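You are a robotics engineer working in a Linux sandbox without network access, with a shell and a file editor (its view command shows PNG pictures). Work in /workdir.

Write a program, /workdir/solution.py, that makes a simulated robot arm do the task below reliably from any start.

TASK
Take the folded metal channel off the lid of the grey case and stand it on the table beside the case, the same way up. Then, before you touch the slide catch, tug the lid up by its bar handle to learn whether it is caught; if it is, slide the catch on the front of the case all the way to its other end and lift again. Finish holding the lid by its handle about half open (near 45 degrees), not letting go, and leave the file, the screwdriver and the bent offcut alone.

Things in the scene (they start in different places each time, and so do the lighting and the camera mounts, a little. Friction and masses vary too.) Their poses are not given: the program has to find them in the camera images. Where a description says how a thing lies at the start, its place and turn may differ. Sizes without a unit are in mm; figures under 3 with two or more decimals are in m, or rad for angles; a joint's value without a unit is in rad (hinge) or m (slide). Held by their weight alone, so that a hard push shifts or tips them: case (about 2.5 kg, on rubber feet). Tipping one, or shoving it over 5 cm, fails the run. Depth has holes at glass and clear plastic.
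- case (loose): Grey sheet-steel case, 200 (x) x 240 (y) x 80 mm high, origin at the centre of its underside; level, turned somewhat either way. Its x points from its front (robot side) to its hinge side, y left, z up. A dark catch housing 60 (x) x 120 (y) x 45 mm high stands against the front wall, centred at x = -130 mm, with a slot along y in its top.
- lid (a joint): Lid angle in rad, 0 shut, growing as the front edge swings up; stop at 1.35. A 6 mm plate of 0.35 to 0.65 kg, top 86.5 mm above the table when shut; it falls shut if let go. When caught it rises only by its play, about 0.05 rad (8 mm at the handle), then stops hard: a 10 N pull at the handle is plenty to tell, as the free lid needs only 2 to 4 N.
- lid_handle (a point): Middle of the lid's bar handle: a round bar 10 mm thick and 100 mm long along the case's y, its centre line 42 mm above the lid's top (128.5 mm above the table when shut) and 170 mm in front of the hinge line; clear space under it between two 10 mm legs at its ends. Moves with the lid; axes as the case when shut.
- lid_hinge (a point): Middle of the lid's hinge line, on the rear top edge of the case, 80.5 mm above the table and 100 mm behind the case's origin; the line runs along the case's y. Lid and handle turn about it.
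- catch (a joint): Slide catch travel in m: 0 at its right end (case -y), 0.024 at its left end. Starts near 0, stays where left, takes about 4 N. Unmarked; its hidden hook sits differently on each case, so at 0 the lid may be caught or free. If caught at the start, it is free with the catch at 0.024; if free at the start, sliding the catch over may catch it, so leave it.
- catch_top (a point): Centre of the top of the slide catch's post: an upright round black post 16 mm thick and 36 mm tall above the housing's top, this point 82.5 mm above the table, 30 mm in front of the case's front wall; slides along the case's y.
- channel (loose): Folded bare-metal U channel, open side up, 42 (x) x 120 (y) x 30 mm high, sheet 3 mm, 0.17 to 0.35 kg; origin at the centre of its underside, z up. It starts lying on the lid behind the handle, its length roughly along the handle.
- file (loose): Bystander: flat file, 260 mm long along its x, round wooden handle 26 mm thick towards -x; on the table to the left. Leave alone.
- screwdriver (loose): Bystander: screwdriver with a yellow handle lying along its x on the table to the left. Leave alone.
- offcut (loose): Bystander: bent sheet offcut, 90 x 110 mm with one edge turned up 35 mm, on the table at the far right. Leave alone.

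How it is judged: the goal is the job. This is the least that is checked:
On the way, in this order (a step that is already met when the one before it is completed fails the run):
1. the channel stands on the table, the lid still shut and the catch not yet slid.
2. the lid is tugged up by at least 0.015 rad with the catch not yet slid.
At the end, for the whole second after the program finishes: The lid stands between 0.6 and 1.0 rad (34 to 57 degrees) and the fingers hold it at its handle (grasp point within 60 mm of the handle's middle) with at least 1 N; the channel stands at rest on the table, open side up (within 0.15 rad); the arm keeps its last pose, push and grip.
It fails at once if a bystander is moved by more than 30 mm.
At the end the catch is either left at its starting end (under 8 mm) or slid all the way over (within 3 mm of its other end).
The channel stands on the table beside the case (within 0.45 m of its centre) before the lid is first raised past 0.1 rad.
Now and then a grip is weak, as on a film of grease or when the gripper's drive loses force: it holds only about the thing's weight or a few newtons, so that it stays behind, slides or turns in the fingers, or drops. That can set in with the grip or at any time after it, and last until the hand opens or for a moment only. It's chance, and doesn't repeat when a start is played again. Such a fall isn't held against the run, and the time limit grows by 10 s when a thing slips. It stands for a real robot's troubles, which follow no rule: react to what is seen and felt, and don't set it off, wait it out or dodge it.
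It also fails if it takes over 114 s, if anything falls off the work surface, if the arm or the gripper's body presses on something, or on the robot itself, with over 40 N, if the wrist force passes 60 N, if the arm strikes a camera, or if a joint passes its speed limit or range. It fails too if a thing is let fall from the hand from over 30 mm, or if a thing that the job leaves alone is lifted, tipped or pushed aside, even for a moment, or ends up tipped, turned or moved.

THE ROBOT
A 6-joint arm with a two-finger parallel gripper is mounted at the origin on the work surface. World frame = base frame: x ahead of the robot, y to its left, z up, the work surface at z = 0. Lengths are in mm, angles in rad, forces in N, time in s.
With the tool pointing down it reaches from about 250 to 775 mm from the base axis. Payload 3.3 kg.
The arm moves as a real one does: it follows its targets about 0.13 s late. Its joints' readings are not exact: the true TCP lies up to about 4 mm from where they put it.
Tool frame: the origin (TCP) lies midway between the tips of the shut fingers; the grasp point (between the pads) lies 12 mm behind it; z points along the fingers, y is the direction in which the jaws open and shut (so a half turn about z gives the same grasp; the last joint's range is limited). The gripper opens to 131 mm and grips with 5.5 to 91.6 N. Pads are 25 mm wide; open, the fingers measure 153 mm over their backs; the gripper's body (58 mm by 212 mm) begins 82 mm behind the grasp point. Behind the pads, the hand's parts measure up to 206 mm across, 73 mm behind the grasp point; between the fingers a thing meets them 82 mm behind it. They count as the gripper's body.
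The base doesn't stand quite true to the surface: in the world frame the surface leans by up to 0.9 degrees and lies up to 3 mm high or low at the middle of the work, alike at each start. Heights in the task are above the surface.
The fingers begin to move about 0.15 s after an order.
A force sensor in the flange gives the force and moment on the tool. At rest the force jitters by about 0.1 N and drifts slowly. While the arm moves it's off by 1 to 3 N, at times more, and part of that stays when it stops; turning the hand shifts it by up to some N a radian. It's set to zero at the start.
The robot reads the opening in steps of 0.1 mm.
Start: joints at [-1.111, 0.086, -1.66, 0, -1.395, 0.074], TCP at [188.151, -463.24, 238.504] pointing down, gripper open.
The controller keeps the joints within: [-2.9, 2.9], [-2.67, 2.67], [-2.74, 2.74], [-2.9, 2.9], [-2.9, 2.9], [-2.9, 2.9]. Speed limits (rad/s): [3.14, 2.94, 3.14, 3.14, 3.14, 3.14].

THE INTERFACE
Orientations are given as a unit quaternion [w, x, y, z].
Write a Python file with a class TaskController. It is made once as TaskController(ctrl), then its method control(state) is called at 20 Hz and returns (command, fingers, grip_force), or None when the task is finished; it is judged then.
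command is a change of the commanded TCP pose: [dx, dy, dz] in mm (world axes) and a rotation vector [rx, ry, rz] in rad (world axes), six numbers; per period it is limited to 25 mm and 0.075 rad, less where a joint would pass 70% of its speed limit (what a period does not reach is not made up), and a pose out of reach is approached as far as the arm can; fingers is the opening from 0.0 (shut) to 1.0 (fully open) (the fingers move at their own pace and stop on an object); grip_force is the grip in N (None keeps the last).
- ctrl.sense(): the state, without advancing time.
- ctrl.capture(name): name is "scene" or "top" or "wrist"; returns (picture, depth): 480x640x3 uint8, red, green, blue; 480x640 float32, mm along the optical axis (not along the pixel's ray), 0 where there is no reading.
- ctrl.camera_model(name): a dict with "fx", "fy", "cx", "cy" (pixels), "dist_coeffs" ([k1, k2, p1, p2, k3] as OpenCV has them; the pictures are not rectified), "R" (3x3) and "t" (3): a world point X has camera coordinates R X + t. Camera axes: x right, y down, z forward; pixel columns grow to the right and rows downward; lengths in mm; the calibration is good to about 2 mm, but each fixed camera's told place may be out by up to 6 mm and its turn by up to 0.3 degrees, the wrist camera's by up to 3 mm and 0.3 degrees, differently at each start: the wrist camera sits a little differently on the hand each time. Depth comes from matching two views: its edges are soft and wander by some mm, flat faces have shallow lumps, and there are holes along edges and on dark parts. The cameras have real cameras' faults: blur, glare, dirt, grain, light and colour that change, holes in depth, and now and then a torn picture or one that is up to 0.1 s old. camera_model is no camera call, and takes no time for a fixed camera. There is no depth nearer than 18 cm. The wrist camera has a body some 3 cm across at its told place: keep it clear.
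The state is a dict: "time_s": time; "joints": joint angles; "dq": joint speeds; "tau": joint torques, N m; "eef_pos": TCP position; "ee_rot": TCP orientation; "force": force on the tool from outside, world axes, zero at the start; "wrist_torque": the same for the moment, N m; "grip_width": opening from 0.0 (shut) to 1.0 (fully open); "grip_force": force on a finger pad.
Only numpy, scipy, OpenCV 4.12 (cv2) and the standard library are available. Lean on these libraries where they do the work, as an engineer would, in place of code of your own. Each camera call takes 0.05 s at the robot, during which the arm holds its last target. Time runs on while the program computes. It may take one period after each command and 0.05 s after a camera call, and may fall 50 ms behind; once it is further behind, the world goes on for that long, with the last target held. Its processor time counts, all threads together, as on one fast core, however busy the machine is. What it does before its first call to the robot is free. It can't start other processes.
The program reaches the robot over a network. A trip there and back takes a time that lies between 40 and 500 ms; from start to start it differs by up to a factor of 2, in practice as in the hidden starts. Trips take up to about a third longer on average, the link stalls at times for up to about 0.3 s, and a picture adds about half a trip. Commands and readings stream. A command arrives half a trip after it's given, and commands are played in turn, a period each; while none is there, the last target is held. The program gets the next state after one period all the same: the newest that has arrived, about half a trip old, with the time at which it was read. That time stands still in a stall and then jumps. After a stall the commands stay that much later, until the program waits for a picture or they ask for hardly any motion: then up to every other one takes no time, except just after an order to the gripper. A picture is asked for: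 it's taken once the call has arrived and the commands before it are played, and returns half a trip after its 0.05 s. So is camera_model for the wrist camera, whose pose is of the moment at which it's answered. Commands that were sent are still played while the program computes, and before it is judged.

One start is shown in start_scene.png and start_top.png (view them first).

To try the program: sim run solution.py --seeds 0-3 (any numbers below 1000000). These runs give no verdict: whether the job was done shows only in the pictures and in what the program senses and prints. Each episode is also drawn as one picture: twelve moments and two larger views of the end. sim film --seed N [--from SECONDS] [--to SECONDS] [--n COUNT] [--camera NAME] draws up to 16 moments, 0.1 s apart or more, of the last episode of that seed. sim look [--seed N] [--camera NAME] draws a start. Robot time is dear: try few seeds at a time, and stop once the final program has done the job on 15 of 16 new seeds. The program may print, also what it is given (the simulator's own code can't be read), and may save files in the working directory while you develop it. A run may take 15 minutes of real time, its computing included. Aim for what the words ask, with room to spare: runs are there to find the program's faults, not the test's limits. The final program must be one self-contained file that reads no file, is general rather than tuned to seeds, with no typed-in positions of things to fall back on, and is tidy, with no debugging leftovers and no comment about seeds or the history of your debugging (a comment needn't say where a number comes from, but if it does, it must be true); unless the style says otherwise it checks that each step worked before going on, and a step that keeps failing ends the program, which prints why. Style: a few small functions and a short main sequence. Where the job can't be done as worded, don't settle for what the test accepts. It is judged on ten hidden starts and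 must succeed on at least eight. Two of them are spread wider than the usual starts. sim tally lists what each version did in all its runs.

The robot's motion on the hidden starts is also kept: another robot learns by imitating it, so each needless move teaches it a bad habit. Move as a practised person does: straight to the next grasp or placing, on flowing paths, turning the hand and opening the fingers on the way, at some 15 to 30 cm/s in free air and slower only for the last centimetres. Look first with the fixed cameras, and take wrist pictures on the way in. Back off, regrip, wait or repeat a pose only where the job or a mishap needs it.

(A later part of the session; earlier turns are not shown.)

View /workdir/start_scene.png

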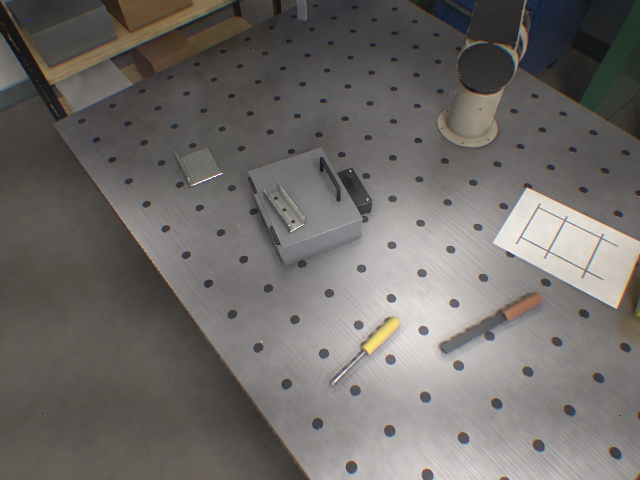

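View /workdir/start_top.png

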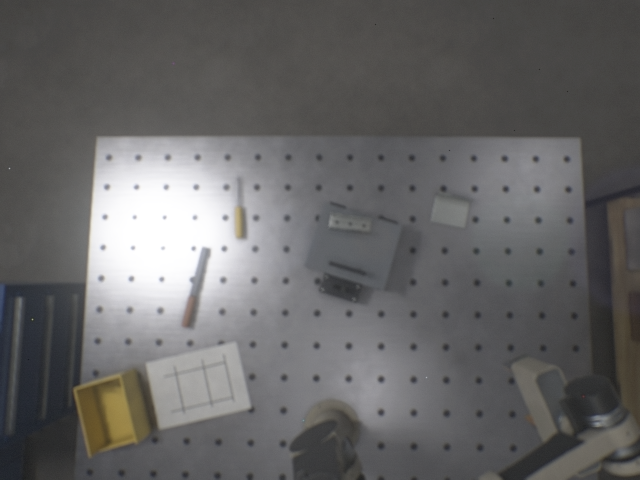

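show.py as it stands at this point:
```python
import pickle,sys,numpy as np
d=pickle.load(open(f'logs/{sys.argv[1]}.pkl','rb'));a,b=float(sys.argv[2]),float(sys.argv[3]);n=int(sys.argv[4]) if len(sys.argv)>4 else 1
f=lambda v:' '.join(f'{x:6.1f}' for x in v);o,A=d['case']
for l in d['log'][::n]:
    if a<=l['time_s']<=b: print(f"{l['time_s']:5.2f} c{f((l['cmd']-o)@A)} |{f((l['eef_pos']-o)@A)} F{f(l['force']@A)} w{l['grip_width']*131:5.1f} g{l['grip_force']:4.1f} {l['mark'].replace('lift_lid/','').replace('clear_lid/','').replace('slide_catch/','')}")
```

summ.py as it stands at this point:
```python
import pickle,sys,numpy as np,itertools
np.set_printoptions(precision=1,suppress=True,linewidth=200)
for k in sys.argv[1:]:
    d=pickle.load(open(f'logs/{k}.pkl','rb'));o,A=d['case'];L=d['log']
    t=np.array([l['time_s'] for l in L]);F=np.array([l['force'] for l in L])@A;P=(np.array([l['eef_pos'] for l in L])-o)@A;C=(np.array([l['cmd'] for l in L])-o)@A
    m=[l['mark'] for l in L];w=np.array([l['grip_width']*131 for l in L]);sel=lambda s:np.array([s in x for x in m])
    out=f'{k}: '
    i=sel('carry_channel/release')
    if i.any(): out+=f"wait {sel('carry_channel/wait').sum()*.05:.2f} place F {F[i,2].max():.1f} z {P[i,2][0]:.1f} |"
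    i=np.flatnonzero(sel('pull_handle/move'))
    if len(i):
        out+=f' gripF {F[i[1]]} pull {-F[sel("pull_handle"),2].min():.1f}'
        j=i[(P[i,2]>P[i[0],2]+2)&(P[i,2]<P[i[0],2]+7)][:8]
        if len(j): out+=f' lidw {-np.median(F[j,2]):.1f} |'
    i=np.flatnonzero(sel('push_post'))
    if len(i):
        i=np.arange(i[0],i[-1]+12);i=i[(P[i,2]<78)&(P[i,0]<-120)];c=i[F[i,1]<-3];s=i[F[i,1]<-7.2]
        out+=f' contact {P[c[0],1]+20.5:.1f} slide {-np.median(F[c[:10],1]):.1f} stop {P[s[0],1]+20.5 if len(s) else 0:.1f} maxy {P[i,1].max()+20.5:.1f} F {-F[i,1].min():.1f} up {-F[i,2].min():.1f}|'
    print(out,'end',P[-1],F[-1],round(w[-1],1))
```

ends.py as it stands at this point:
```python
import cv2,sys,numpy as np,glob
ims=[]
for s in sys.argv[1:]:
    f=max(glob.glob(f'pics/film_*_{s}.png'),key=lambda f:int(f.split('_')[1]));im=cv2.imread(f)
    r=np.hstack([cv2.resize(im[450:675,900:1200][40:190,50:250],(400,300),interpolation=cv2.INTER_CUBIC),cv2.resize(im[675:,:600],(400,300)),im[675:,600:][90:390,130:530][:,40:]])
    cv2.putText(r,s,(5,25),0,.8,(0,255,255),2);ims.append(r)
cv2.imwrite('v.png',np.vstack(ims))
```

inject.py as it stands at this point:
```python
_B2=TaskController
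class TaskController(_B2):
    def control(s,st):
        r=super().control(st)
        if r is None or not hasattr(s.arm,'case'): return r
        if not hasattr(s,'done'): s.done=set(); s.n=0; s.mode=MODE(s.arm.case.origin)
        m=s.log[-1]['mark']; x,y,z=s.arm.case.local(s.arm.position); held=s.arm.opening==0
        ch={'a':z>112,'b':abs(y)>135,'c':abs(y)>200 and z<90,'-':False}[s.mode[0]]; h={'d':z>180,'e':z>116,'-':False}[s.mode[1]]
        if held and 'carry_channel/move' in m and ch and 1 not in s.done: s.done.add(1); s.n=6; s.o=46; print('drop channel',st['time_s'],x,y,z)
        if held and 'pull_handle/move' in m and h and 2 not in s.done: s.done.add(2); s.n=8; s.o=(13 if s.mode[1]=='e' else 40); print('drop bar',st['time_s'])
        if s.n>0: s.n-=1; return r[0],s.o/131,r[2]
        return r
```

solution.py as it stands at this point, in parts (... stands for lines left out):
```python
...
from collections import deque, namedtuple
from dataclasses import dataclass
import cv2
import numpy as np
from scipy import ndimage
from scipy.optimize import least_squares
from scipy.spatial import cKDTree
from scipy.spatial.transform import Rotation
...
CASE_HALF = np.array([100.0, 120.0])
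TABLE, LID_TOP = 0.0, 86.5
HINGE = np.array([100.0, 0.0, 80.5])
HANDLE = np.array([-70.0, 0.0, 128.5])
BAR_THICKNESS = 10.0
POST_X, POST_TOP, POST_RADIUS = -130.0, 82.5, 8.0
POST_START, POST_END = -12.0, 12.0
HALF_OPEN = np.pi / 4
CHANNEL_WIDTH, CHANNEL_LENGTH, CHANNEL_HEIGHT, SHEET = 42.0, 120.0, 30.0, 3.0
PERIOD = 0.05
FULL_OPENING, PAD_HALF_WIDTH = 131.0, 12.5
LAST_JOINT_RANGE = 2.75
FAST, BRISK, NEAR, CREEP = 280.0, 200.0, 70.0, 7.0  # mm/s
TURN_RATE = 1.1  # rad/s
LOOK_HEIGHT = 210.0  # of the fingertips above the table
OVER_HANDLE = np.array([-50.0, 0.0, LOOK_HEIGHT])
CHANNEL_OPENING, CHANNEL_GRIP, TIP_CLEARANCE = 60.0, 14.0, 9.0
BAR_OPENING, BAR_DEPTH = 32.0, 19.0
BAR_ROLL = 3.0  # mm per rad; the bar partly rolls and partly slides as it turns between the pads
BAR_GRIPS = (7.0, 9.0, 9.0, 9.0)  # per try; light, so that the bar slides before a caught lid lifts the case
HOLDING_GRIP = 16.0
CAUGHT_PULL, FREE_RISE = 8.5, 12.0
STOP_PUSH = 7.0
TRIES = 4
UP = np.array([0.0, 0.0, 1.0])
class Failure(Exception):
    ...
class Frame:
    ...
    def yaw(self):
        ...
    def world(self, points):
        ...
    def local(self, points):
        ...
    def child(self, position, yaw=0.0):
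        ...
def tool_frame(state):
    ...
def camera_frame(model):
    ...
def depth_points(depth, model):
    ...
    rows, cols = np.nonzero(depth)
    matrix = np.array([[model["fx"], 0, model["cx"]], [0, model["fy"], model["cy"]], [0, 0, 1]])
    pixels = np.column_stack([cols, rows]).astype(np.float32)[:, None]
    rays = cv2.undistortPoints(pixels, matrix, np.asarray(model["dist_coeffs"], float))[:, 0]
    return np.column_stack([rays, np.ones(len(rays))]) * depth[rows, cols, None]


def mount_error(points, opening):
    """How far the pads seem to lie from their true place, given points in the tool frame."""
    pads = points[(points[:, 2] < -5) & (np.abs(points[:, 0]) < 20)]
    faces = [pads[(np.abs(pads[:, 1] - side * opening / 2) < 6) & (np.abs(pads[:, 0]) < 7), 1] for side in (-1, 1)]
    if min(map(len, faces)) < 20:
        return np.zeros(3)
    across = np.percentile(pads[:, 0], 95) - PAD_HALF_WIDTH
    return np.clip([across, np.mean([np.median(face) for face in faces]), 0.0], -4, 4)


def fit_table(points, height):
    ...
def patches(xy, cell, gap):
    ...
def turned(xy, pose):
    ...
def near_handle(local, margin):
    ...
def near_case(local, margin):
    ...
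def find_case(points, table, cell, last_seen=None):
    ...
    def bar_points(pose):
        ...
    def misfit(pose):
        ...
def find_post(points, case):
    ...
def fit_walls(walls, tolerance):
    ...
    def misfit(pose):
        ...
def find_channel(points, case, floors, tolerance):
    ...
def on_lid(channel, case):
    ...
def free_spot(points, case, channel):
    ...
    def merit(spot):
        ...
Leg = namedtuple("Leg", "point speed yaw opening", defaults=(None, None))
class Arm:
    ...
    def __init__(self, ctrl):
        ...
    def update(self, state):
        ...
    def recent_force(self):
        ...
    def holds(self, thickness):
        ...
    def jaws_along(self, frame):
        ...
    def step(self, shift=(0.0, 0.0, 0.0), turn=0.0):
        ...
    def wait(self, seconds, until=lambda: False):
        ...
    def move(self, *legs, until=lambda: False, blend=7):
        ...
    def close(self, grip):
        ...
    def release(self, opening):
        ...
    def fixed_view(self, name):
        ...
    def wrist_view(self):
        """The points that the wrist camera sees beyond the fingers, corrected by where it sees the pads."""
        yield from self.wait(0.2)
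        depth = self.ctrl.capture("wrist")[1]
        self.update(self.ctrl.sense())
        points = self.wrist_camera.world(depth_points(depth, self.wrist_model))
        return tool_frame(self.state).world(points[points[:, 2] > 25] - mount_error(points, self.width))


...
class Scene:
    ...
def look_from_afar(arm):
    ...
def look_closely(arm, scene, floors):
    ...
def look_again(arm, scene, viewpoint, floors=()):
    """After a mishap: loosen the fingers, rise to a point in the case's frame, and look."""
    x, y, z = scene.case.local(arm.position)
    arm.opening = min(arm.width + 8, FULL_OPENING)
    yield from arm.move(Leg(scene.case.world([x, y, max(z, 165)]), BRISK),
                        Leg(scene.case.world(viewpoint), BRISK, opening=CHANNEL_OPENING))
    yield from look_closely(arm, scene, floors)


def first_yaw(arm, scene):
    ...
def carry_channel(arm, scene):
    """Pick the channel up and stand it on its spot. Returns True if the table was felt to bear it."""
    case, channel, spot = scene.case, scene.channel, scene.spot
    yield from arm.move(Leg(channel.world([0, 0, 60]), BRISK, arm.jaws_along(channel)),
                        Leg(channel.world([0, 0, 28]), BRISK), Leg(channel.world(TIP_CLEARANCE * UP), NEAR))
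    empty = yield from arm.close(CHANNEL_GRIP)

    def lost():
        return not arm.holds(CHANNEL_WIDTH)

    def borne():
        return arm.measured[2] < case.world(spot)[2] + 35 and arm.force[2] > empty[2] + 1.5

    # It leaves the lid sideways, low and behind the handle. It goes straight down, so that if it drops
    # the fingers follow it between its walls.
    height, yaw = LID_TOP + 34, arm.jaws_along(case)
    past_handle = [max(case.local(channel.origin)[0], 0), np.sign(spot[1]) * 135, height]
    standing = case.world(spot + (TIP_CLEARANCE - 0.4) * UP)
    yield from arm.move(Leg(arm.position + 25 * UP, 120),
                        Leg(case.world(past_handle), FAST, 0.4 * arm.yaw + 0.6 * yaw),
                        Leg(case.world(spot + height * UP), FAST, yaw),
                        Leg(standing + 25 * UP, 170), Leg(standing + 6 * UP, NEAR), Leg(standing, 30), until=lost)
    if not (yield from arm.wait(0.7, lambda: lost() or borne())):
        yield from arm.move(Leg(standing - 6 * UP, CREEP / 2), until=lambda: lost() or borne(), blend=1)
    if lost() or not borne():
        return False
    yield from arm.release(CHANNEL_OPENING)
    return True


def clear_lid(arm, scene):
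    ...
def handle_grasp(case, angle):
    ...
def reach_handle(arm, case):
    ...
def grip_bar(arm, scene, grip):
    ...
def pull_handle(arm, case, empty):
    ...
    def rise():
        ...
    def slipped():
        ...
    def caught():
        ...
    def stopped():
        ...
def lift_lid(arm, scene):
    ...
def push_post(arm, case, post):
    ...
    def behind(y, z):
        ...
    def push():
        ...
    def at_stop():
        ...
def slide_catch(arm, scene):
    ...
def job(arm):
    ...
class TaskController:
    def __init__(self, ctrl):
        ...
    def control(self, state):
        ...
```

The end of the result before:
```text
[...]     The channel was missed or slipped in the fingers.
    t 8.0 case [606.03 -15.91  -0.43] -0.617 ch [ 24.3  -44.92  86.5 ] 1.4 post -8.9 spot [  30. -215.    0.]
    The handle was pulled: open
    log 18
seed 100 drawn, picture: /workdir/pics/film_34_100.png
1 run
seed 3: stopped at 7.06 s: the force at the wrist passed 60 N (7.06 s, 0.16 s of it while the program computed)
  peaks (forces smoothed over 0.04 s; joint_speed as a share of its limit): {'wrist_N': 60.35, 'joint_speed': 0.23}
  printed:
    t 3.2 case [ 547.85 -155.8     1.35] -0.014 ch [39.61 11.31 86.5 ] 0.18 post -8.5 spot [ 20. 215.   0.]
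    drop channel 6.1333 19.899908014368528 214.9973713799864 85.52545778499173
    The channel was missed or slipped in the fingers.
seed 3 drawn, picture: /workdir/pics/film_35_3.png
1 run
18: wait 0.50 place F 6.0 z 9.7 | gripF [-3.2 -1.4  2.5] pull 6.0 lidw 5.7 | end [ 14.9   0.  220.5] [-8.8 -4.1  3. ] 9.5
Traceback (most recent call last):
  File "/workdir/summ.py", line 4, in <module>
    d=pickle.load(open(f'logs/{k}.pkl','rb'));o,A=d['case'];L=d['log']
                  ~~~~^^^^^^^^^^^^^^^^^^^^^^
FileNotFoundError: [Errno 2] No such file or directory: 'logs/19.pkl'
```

```bash
cd /workdir; python3 show.py 18 5.2 6.9 1; python3 show.py 18 9.2 10.8 1;  sim film --seed 3 --from 6.2 --to 7.05 --n 9 --camera wrist
```

View /workdir/pics/part_4_3.png

```text
 5.20 c  27.0  -40.6   95.7 |  27.0  -40.6   99.2 F   0.8    1.6    0.0 w 60.0 g 0.0 carry_channel/close/wait
 5.25 c  27.0  -40.6   95.7 |  27.1  -40.5   97.9 F   0.5    0.9   -0.0 w 60.0 g 0.0 carry_channel/close/wait
 5.30 c  27.0  -40.6   95.7 |  27.1  -40.6   97.2 F   0.5    1.0    0.0 w 60.0 g 0.0 carry_channel/close/wait
 5.34 c  27.0  -40.6   95.7 |  27.2  -40.5   96.9 F   0.4    1.1    0.4 w 60.0 g 0.0 carry_channel/close/wait
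 5.40 c  27.0  -40.6   95.7 |  27.3  -40.5   96.7 F   0.5    1.2    0.1 w 60.0 g 0.0 carry_channel/close/wait
 5.45 c  27.0  -40.6   95.7 |  27.4  -40.5   96.7 F   0.7    1.2    0.4 w 54.9 g 0.0 carry_channel/close/wait
 5.50 c  27.0  -40.6   95.7 |  27.4  -40.5   96.7 F   0.5    1.3    0.4 w 45.6 g 0.0 carry_channel/close/wait
 5.54 c  27.0  -40.6   95.9 |  27.4  -40.5   96.7 F   0.5    1.3    1.2 w 42.0 g14.0 carry_channel/move
 5.59 c  27.0  -40.6   96.9 |  27.4  -40.5   96.7 F   0.4    1.6    1.0 w 42.0 g14.0 carry_channel/move
 5.63 c  26.9  -40.6   99.1 |  27.3  -40.5   96.7 F   0.7    1.9    0.8 w 42.0 g14.0 carry_channel/move
 5.68 c  26.9  -40.7  102.9 |  27.4  -40.5   96.7 F   0.7    1.6    1.1 w 42.0 g14.0 carry_channel/move
 5.71 c  26.8  -40.9  107.7 |  27.4  -40.6   96.7 F   0.3    0.1    1.3 w 41.8 g14.3 carry_channel/move
 5.77 c  26.8  -41.8  112.7 |  27.4  -40.5   96.5 F   0.5    1.5    0.7 w 42.0 g 9.2 carry_channel/move
 5.84 c  26.7  -43.8  116.6 |  27.3  -40.6   96.3 F   0.9    2.1    1.1 w 42.0 g 8.9 carry_channel/move
 5.89 c  26.7  -47.3  119.1 |  27.3  -40.6   96.2 F   0.5    2.0    1.2 w 42.0 g 8.9 carry_channel/move
 5.93 c  26.7  -52.1  120.3 |  27.3  -40.6   96.2 F   0.9    1.9    0.9 w 42.0 g 8.8 carry_channel/move
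 5.97 c  26.6  -57.7  120.7 |  27.3  -40.6   96.2 F   0.8    2.1    0.7 w 42.0 g 8.8 carry_channel/move
 6.05 c  26.6  -63.6  120.7 |  27.0  -40.8   96.2 F   1.9    2.0    0.8 w 42.0 g 8.8 carry_channel/move
 6.09 c  26.6  -69.6  120.7 |  25.7  -41.6   96.7 F   0.7    1.8   -1.5 w 42.0 g 8.8 carry_channel/move
 6.13 c  26.6  -75.5  120.7 |  24.5  -42.6   98.6 F   0.1    0.7   -1.5 w 42.0 g 8.8 carry_channel/move
 6.20 c  26.6  -81.5  120.7 |  24.5  -43.6  104.7 F   0.4    2.5   -0.7 w 41.8 g 8.8 carry_channel/move
 6.24 c  26.5  -87.4  120.7 |  25.3  -44.4  109.3 F   0.5    3.1    0.6 w 41.8 g 8.8 carry_channel/move
 6.30 c  26.5  -87.4  121.1 |  26.6  -46.8  114.9 F  -0.7    0.9    4.9 w 37.8 g 7.2 look_again/move
 6.35 c  26.5  -87.4  122.7 |  28.4  -49.7  119.1 F   1.7    2.0    2.5 w 15.7 g 0.0 look_again/move
 6.39 c  26.5  -87.4  126.4 |  29.4  -53.0  121.2 F   0.9    2.5    1.5 w  6.5 g 0.0 look_again/move
 6.44 c  26.5  -87.4  132.7 |  29.5  -58.3  122.3 F   0.8    1.6    0.7 w  2.2 g 0.0 look_again/move
 6.49 c  26.5  -87.3  141.1 |  28.9  -64.5  122.4 F   0.4    1.1    0.6 w  0.8 g 0.0 look_again/move
 6.54 c  26.5  -86.9  150.6 |  28.1  -70.8  122.2 F   0.7   -0.3   -0.2 w  0.5 g 0.0 look_again/move
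 6.58 c  26.5  -85.7  160.3 |  27.5  -76.2  122.0 F   1.7   -1.1    0.6 w  0.5 g 0.0 look_again/move
 6.62 c  26.4  -83.6  169.9 |  26.9  -80.9  122.0 F   0.2   -1.0    0.9 w  0.5 g 0.0 look_again/move
 6.70 c  26.4  -80.6  179.2 |  26.7  -85.8  122.6 F   0.2   -0.1   -0.3 w  0.5 g 0.0 look_again/move
 6.74 c  26.4  -76.8  188.4 |  27.2  -86.7  123.7 F   0.7   -0.3   -0.3 w  4.2 g 0.0 look_again/move
 6.80 c  26.4  -72.8  197.6 |  27.3  -87.2  125.8 F   0.2    0.2   -1.4 w 15.0 g 0.0 look_again/move
 6.83 c  26.4  -68.7  206.7 |  26.3  -87.8  127.9 F  -0.3   -0.2   -1.8 w 22.0 g 0.0 look_again/move
 6.89 c  26.4  -64.5  215.8 |  24.9  -88.6  134.6 F  -1.8   -0.7   -1.2 w 35.2 g 0.0 look_again/move
 9.20 c  24.3  -44.9   95.9 |  25.1  -44.8  138.6 F   0.9    0.6    0.1 w 60.0 g 0.0 carry_channel/move
 9.26 c  24.3  -44.9   95.6 |  24.8  -44.9  128.4 F   0.2    1.6    0.1 w 60.0 g 0.0 carry_channel/move
 9.28 c  24.3  -44.9   95.5 |  24.7  -44.9  124.5 F   0.7    0.6   -1.2 w 60.0 g 0.0 carry_channel/move
 9.36 c  24.3  -44.9   95.5 |  24.6  -45.0  114.6 F   0.5    1.5   -0.6 w 60.0 g 0.0 carry_channel/close/wait
 9.41 c  24.3  -44.9   95.5 |  24.5  -45.0  109.6 F   0.7    1.3    0.3 w 60.0 g 0.0 carry_channel/close/wait
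 9.44 c  24.3  -44.9   95.5 |  24.5  -45.0  106.8 F   0.9    1.0    0.6 w 60.0 g 0.0 carry_channel/close/wait
 9.52 c  24.3  -44.9   95.5 |  24.6  -45.0  102.0 F   0.3    1.3   -0.3 w 60.0 g 0.0 carry_channel/close/wait
 9.57 c  24.3  -44.9   95.5 |  24.6  -44.9   99.7 F   1.2    1.4   -0.2 w 60.0 g 0.0 carry_channel/close/wait
 9.61 c  24.3  -44.9   95.5 |  24.6  -44.9   98.4 F   0.3    1.6    0.0 w 60.0 g 0.0 carry_channel/close/wait
 9.67 c  24.3  -44.9   95.5 |  24.6  -44.9   97.3 F   0.8    0.9   -0.1 w 60.0 g 0.0 carry_channel/close/wait
 9.71 c  24.3  -44.9   95.5 |  24.6  -44.9   96.9 F   0.8    0.8    0.1 w 60.0 g 0.0 carry_channel/close/wait
 9.76 c  24.3  -44.9   95.5 |  24.7  -44.9   96.7 F   0.3    0.9    0.2 w 60.0 g 0.0 carry_channel/close/wait
 9.81 c  24.3  -44.9   95.5 |  24.7  -44.8   96.7 F   0.5    1.0    0.5 w 57.4 g 0.0 carry_channel/close/wait
 9.86 c  24.3  -44.9   95.5 |  24.7  -44.8   96.6 F   0.5    1.2    0.1 w 48.9 g 0.0 carry_channel/close/wait
 9.92 c  24.3  -44.9   95.7 |  24.7  -44.8   96.6 F   0.6    1.1    1.5 w 42.0 g14.0 carry_channel/move
 9.95 c  24.3  -44.9   96.7 |  24.7  -44.9   96.6 F   0.6    1.4    2.0 w 42.0 g14.0 carry_channel/move
10.01 c  24.3  -45.0   98.9 |  24.7  -44.9   96.6 F   0.7    1.4    1.9 w 42.0 g14.0 carry_channel/move
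10.06 c  24.2  -45.0  102.7 |  24.7  -44.9   96.6 F   0.9    1.1    1.7 w 42.0 g14.0 carry_channel/move
10.10 c  24.2  -45.2  107.5 |  24.7  -44.8   96.6 F  -0.1    1.0    1.9 w 42.0 g14.0 carry_channel/move
10.16 c  24.1  -46.1  112.5 |  24.7  -44.8   96.6 F  -0.0    0.9    4.7 w 42.0 g14.0 carry_channel/move
10.19 c  24.1  -48.1  116.4 |  24.7  -44.8   96.6 F   0.2    1.2    4.9 w 42.0 g14.0 carry_channel/move
10.26 c  24.1  -51.6  118.9 |  24.7  -44.8   96.6 F   0.1    0.7    4.6 w 42.0 g14.0 carry_channel/move
10.29 c  24.1  -56.3  120.1 |  24.7  -44.9   96.6 F   0.2    1.0    4.8 w 42.0 g14.0 carry_channel/move
10.34 c  24.1  -61.9  120.5 |  24.8  -44.8   96.6 F  -0.1    0.8    4.8 w 42.0 g14.0 carry_channel/move
10.42 c  24.1  -67.7  120.5 |  24.7  -44.9   96.6 F   2.5    2.4    3.7 w 42.0 g14.0 carry_channel/move
10.45 c  24.1  -73.6  120.5 |  24.0  -45.3   96.6 F   1.5    1.6   -1.6 w 42.0 g14.0 carry_channel/move
10.49 c  24.1  -79.5  120.5 |  22.4  -46.4   97.6 F   0.7    0.8   -3.8 w 42.0 g14.0 carry_channel/move
10.57 c  24.2  -85.4  120.5 |  20.9  -47.3  102.9 F   0.6    0.2   -3.1 w 42.0 g14.0 carry_channel/move
10.61 c  24.2  -91.3  120.5 |  21.2  -47.3  107.3 F  -0.3    2.3   -1.9 w 42.0 g14.0 carry_channel/move
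10.66 c  24.2  -97.2  120.5 |  22.0  -48.4  112.3 F   0.5    2.3   -2.3 w 42.0 g14.0 carry_channel/move
10.71 c  24.2 -103.0  120.5 |  23.4  -50.6  116.6 F  -0.3    1.5   -2.0 w 42.0 g14.0 carry_channel/move
10.77 c  24.2 -108.9  120.5 |  25.0  -54.8  120.1 F   0.2    1.0   -0.3 w 42.0 g14.0 carry_channel/move
picture: /workdir/pics/part_4_3.png
```

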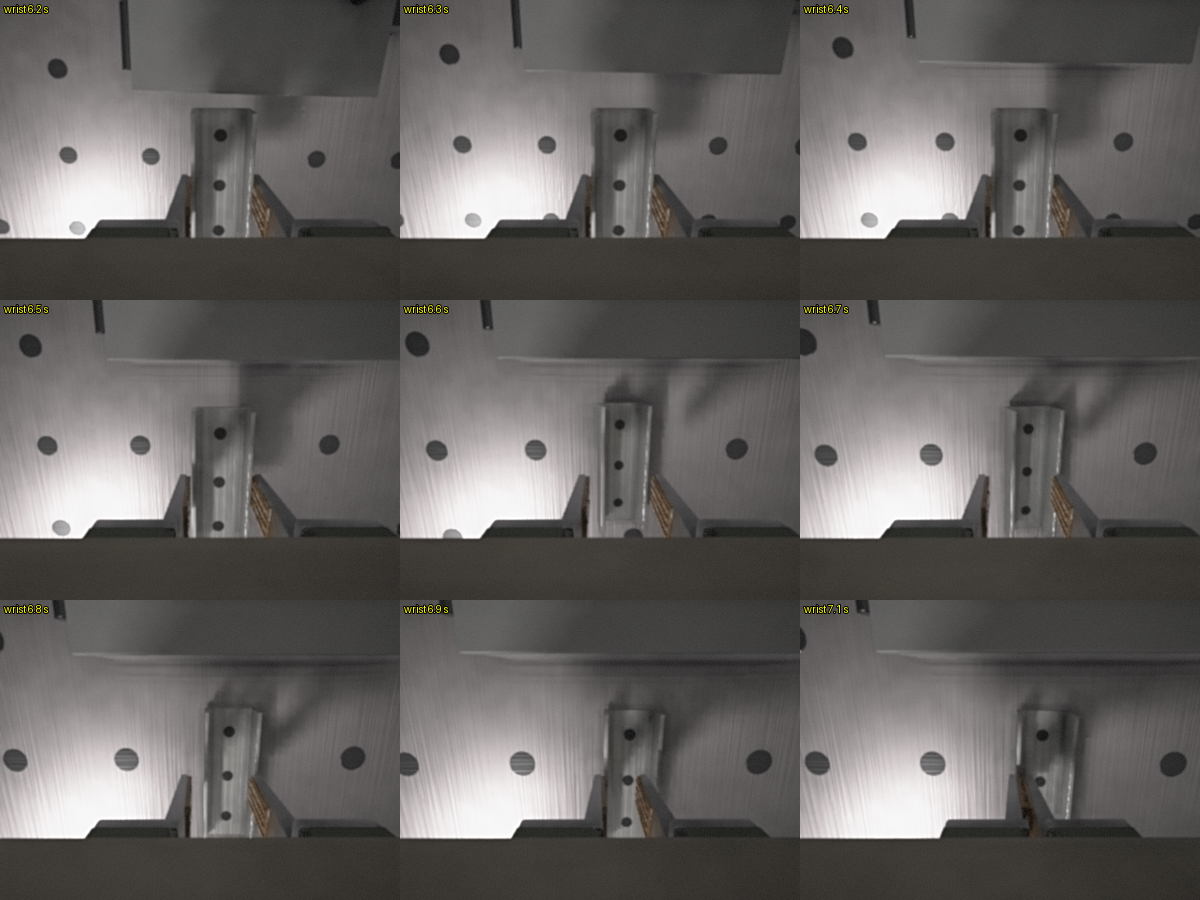

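```bash
cd /workdir; python3 - <<'E'
s=open('solution.py').read()
def rep(a,b):
    global s
    assert s.count(a)==1,a
    s=s.replace(a,b)
rep('Leg(standing + 25 * UP, 170), Leg(standing + 6 * UP, NEAR), Leg(standing, 30), until=lost)','Leg(standing + 55 * UP, 170), Leg(standing + 6 * UP, 60), Leg(standing, 30), until=lost)')
rep('''It goes straight down, so that if it drops
    # the fingers follow it between its walls.''','''It goes straight down and slowly at the end,
    # so that if it drops the fingers stop short of its walls or pass between them.''')
rep('''    arm.opening = min(arm.width + 8, FULL_OPENING)
''','''    arm.opening = CHANNEL_OPENING if arm.width > CHANNEL_WIDTH - 2 else BAR_THICKNESS + 4
''')
open('solution.py','w').write(s)
E
sed -i 's/s.n=6; s.o=46/s.n=2; s.o=45/' inject.py
(cat solution.py hook.py; echo "MODE=lambda o: 'c-'"; sed 's/z<90/z<(90 if s.arm.case.origin[1]<-100 else 58)/' inject.py) > dev.py; sim run dev.py --seeds 3-4; python3 summ.py 19 20
```

```text
seed 3: ran (12.04 s, 0.57 s of it while the program computed)
  peaks (forces smoothed over 0.04 s; joint_speed as a share of its limit): {'wrist_N': 3.72, 'joint_speed': 0.23}
  printed:
    t 3.2 case [ 547.85 -155.8     1.35] -0.014 ch [39.61 11.31 86.5 ] 0.18 post -8.5 spot [ 20. 215.   0.]
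    drop channel 6.1333 19.665438726616735 214.99121373750927 85.61148552268457
    The channel was missed or slipped in the fingers.
    Stopped: the channel is not to be seen standing open side up
    log 19
seed 4: ran (18.11 s, 0.25 s of it while the program computed)
  peaks (forces smoothed over 0.04 s; joint_speed as a share of its limit): {'wrist_N': 14.62, 'joint_speed': 0.22}
  printed:
    t 4.0 case [636.32  43.02  -3.79] -0.202 ch [41.02 38.57 86.5 ] 0.46 post -9.2 spot [   0. -215.    0.]
    drop channel 7.4833 -0.47803250924028096 -215.0555934627943 56.77206377686484
    The channel was missed or slipped in the fingers.
    t 10.2 case [636.11  41.69  -3.48] -0.203 ch [   2.04 -207.27    0.  ] -0.02 post -9.2 spot [   0. -215.    0.]
    The handle was pulled: open
    log 20
seed 3 drawn, picture: /workdir/pics/film_37_3.png
seed 4 drawn, picture: /workdir/pics/film_37_4.png
2 run
19:  end [ 19.6 109.7 255.6] [ 0.4 -0.7 -0.2] 60.0
20:  gripF [-6.3 -0.6  9.9] pull 5.1 lidw 4.4 | end [ 12.    1.3 218. ] [-9.2 -4.2  6.2] 9.5
```

```bash
cd /workdir; python3 - <<'E'
from solution import *
import pickle
r=[]
for k in (19,20):
    d=pickle.load(open(f'logs/{k}.pkl','rb'));w=d['pics'][2]
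    st=w[3];L=Frame(*d['wc']).world(depth_points(w[1][1],d['wm']));P=Frame(*d['case']).local(tool_frame(st).world(L[L[:,2]>25]));h=np.zeros((480,800,3),'u1');P=P[np.argsort(P[:,2])]
    u=(400-P[:,1]*1.1).astype(int);v=(240-P[:,0]*1.1).astype(int);k=(u>=0)&(u<800)&(v>=0)&(v<480);h[v[k],u[k]]=cv2.applyColorMap(np.clip(P[k,2]*2.5+10,0,255).astype('u1')[:,None],cv2.COLORMAP_TURBO)[:,0]
    r.append(np.hstack([w[1][0][...,::-1],h]))
cv2.imwrite('w.png',np.vstack(r))
E
```

View /workdir/w.png

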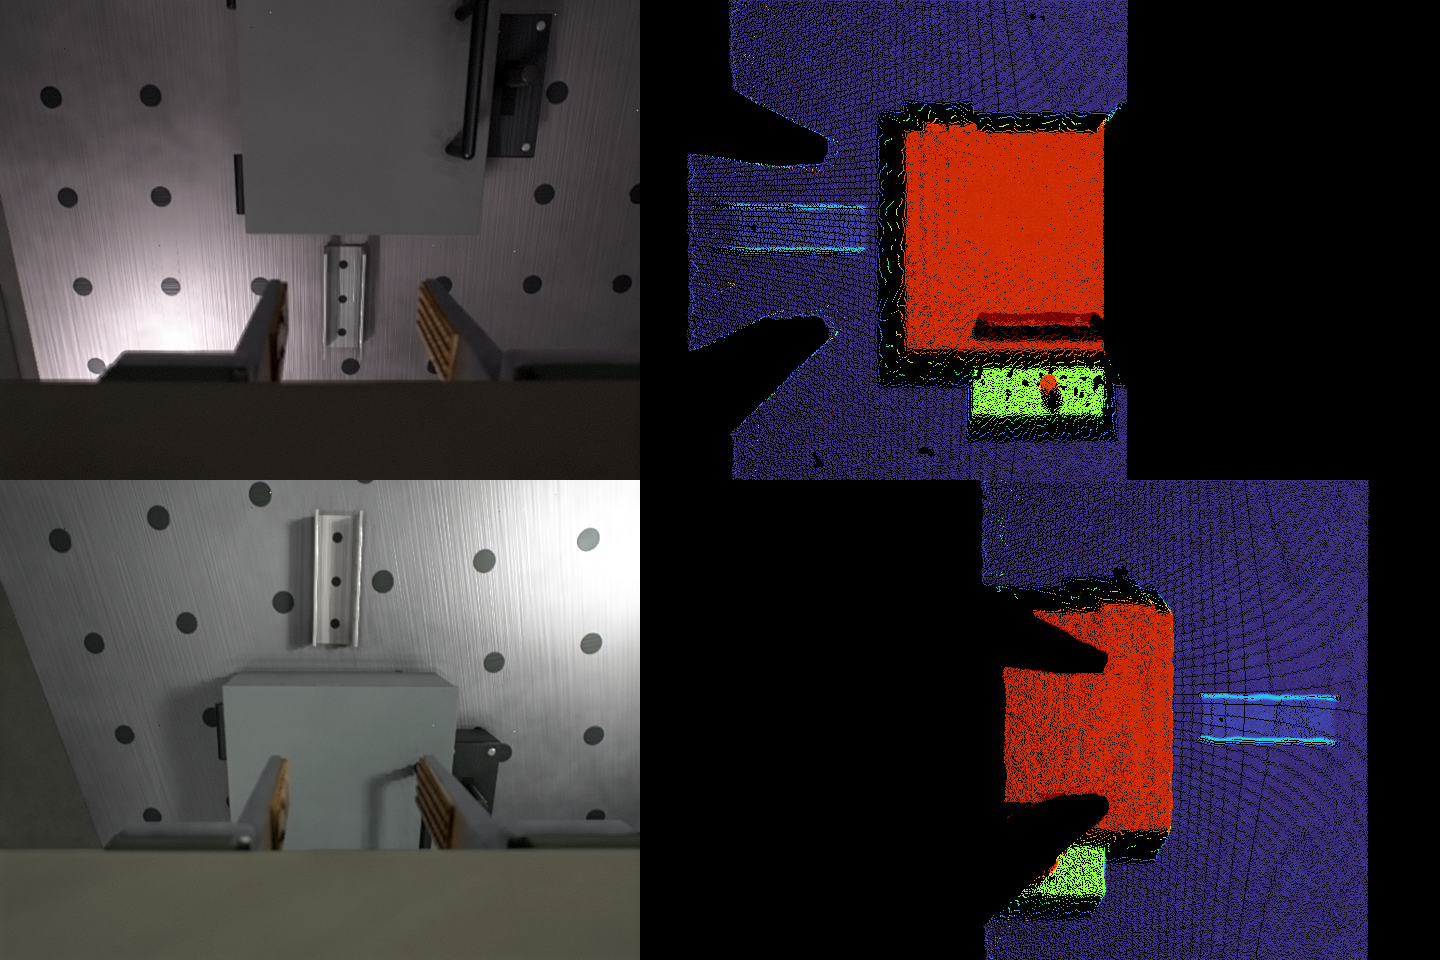

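```bash
cd /workdir; python3 - <<'E'
s=open('solution.py').read()
def rep(a,b):
    global s
    assert s.count(a)==1,a
    s=s.replace(a,b)
rep('''def mount_error(''','''def without_veils(depth):
    """Drop the readings that soft edges smear far down from anything taller than the channel."""
    nearest = cv2.erode(np.where(depth > 0, depth, 1e4).astype(np.float32), np.ones((11, 11), np.uint8))
    return np.where(depth > nearest + 42, 0, depth)


def mount_error(''')
rep('depth = self.ctrl.capture("wrist")[1]','depth = without_veils(self.ctrl.capture("wrist")[1])')
open('solution.py','w').write(s)
E
sed -i 's/depth_points(w\[1\]\[1\],/depth_points(without_veils(w[1][1]),/; s/\[1:3\]/[1:]/' t6.py; python3 t6.py | cut -c1-230 | head -19; awk 'length>120' solution.py
```

```text
2 200 0.82 | [157, 0.99] [ -2.7 -13.2] -0.2 bar 0.0 post -11.4 ch [16.7 18.5 86.5]
3 215 0.83 | [138, 1.0] [-3.2  2. ] -0.3 bar 0.0 post -8.0 ch [40.9 10.8 86.5]
4 215 0.7 | [194, 0.99] [-5.1 -3.4] -0.4 bar 0.0 post -11.0 ch [ 5.5 12.  86.5]
5 215 0.87 | [148, 0.98] [-4.2 -3.9] -0.1 bar 0.0 post -12.3 ch [ -9.7 -40.3  86.5]
6 208 0.75 | [153, 1.0] [ 1.1 -0.3] 0.3 bar 0.0 post -12.6 ch [31.9 26.9 86.5]
7 218 0.79 | [128, 1.0] [ 2.4 -0.3] 0.3 bar 0.0 post -7.6 ch [42.7 38.9 86.5]
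8 205 0.8 | [168, 1.0] [-0.9  1.1] -1.3 bar 0.0 post -13.6 ch [20.6 43.  86.5]
9 193 0.81 | [160, 1.0] [0.4 1.5] -0.9 bar 0.0 post -11.8 ch [-8.9 31.6 86.5]
10 215 0.84 | [94, 1.0] [-3.3  1.6] -0.6 bar 0.0 post -13.3 ch [61.8 39.4 86.5]
11 213 0.77 | [143, 0.99] [-9.7 -6. ] 0.1 bar 0.0 post -8.7 ch [33.  27.4 86.5]
12 200 0.82 | [156, 0.99] [ -2.5 -12.9] -0.2 bar 0.0 post -12.2 ch [16.5 18.4 86.5] | [67, 1.0] [-0.6 -1.6] 0.3 bar 0.0 post 0 no ch | [72, 1.0] [-0.  -0.3] 0.2 bar 0.0 post 0 no ch | [68, 1.0] [ 0.6 -0.1] -0.2 bar 0.0 post 0 no c
13 215 0.7 | [194, 0.99] [-5.1 -3.4] -0.4 bar 0.0 post -11.0 ch [ 5.5 12.1 86.5] | [74, 1.0] [-1.  -2.8] 0.2 bar 0.0 post 0 ch [ -10.6 -221.6   -0. ] | [74, 0.99] [-0.3  0.2] 0.2 bar 0.0 post 0 ch [ -10.8 -221.7   -0. ]
14 215 0.87 | [148, 0.98] [-4.2 -3.9] -0.1 bar 0.0 post -12.3 ch [ -9.7 -40.3  86.5] | [81, 1.0] [-1.3 -0. ] 0.4 bar 0.0 post 0 ch [-11.4 -57.7  86.5]
15 216 0.81 | [130, 1.0] [-3.2  4. ] -0.2 bar 0.0 post 0 ch [ -1.1 -22.   86.5] | [163, 0.99] [ 1.9 -0.7] -0.7 bar 0.0 post -11.3 no ch
16 182 0.82 | [94, 1.0] [-3.4  7.1] 0.0 bar 0.0 post 0 ch [ 26.3 -40.3  86.5]
17 182 0.82 | [125, 1.0] [-4.3  6.9] -0.5 bar 0.0 post -11.0 ch [ 26.7 -40.1  86.5] | [104, 0.97] [-1.2  0.2] 0.3 bar 0.0 post -9.3 ch [ 25.5 -46.5  86.5] | [110, 0.94] [ 0.5 -0.3] -0.0 bar 0.0 post -9.5 ch [ 24.6 -46.4  86.5] | [
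18 182 0.82 | [124, 0.99] [-4.3  7. ] -0.4 bar 0.0 post -10.9 ch [ 26.8 -40.2  86.5] | [106, 1.0] [-0.8  0.1] 0.4 bar 0.0 post -9.2 ch [ 25.8 -45.2  86.5]
19 215 0.83 | [112, 0.98] [-2.3  1.4] -0.7 bar 0.0 post -8.5 ch [39.2 11.4 86.5] | [146, 1.0] [-0.1  1.5] -0.5 bar 0.0 post -10.1 ch [  9.6 217.7   0. ] | [144, 0.99] [0.1 0. ] 0.1 bar 0.0 post -10.1 ch [ 10.3 218.7  -0. ] | [143,
20 218 0.79 | [137, 0.99] [ 2.9 -0.4] 0.2 bar 0.0 post -8.7 ch [41.7 38.5 86.5] | [95, 1.0] [ 0.3 -1.3] -0.3 bar 0.0 post 0 ch [   2.1 -207.1   -0. ]
```

```bash
cd /workdir; sim run solution.py --seeds 200-207 | grep -v drawn; python3 ends.py 200 201 202 203 204 205 206 207; python3 -c "
import cv2;v=cv2.imread('v.png');cv2.imwrite('v.png',cv2.resize(cv2.hconcat([v[:1200],v[1200:]]),None,fx=.85,fy=.85,interpolation=cv2.INTER_AREA))"
```

View /workdir/v.png

```text
seed 200: ran (24.93 s, 0.14 s of it while the program computed)
  peaks (forces smoothed over 0.04 s; joint_speed as a share of its limit): {'wrist_N': 15.4, 'joint_speed': 0.24}
  printed:
    The handle was pulled: caught
    The catch was felt to reach its end stop.
    The handle was pulled: open
seed 201: ran (17.12 s, 0.16 s of it while the program computed)
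  peaks (forces smoothed over 0.04 s; joint_speed as a share of its limit): {'wrist_N': 12.85, 'joint_speed': 0.31}
  printed:
    The handle was pulled: open
seed 202: ran (24.42 s, 0.14 s of it while the program computed)
  peaks (forces smoothed over 0.04 s; joint_speed as a share of its limit): {'wrist_N': 13.27, 'joint_speed': 0.23}
  printed:
    The handle was pulled: caught
    The catch was felt to reach its end stop.
    The handle was pulled: open
seed 203: stopped at 8.38 s: the force at the wrist passed 60 N (8.38 s, 0.15 s of it while the program computed)
  peaks (forces smoothed over 0.04 s; joint_speed as a share of its limit): {'wrist_N': 61.9, 'joint_speed': 0.37}
seed 204: ran (18.7 s, 0.08 s of it while the program computed)
  peaks (forces smoothed over 0.04 s; joint_speed as a share of its limit): {'wrist_N': 16.28, 'joint_speed': 0.27}
  printed:
    The handle was pulled: open
seed 205: ran (24.3 s, 0.08 s of it while the program computed)
  peaks (forces smoothed over 0.04 s; joint_speed as a share of its limit): {'wrist_N': 17.05, 'joint_speed': 0.36}
  printed:
    The handle was pulled: caught
    The catch was felt to reach its end stop.
    The handle was pulled: open
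seed 206: ran (17.67 s, 0.15 s of it while the program computed)
  peaks (forces smoothed over 0.04 s; joint_speed as a share of its limit): {'wrist_N': 9.3, 'joint_speed': 0.27}
  printed:
    The handle was pulled: open
seed 207: ran (24.67 s, 0.1 s of it while the program computed)
  peaks (forces smoothed over 0.04 s; joint_speed as a share of its limit): {'wrist_N': 14.64, 'joint_speed': 0.22}
  printed:
    The handle was pulled: caught
    The catch was felt to reach its end stop.
    The handle was pulled: open
8 run
```

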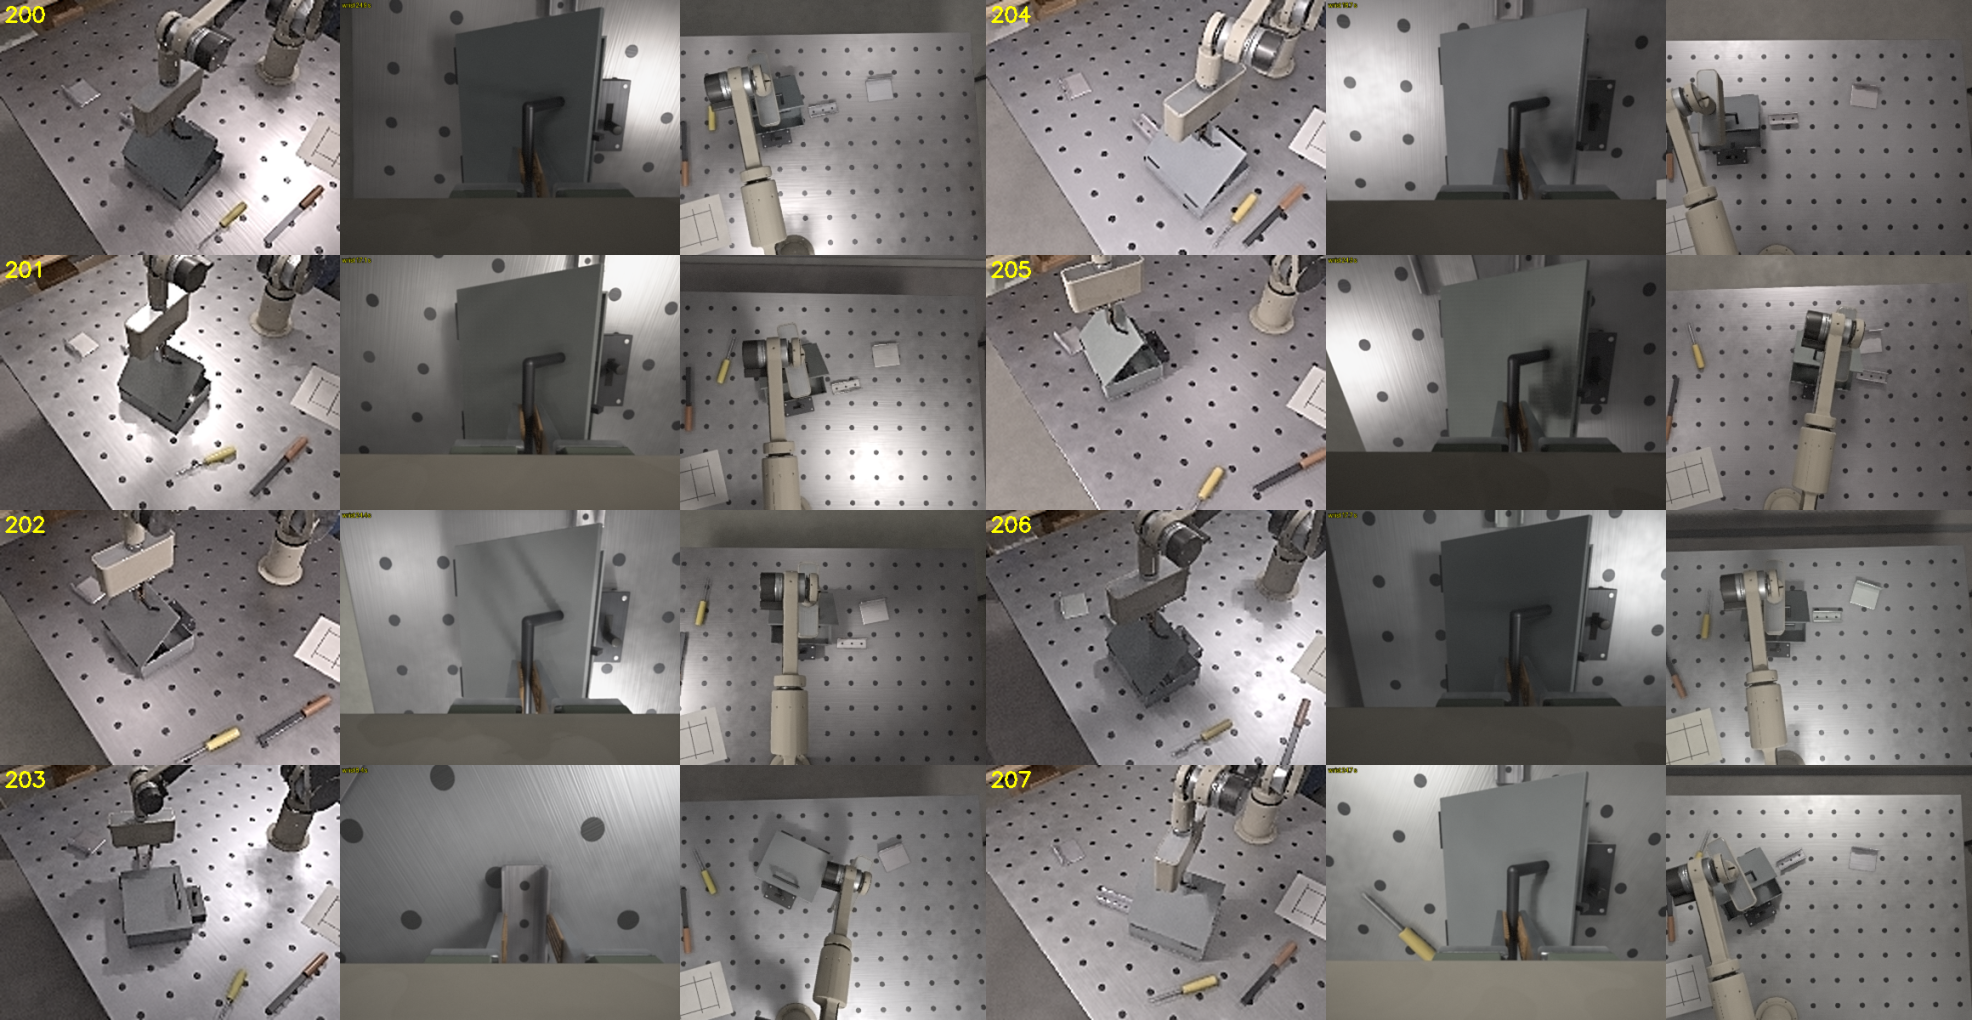

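```bash
cd /workdir; sim film --seed 203 --from 5.9 --to 8.38 --n 16 --camera wrist
```

View /workdir/pics/part_5_203.png

```text
picture: /workdir/pics/part_5_203.png
```

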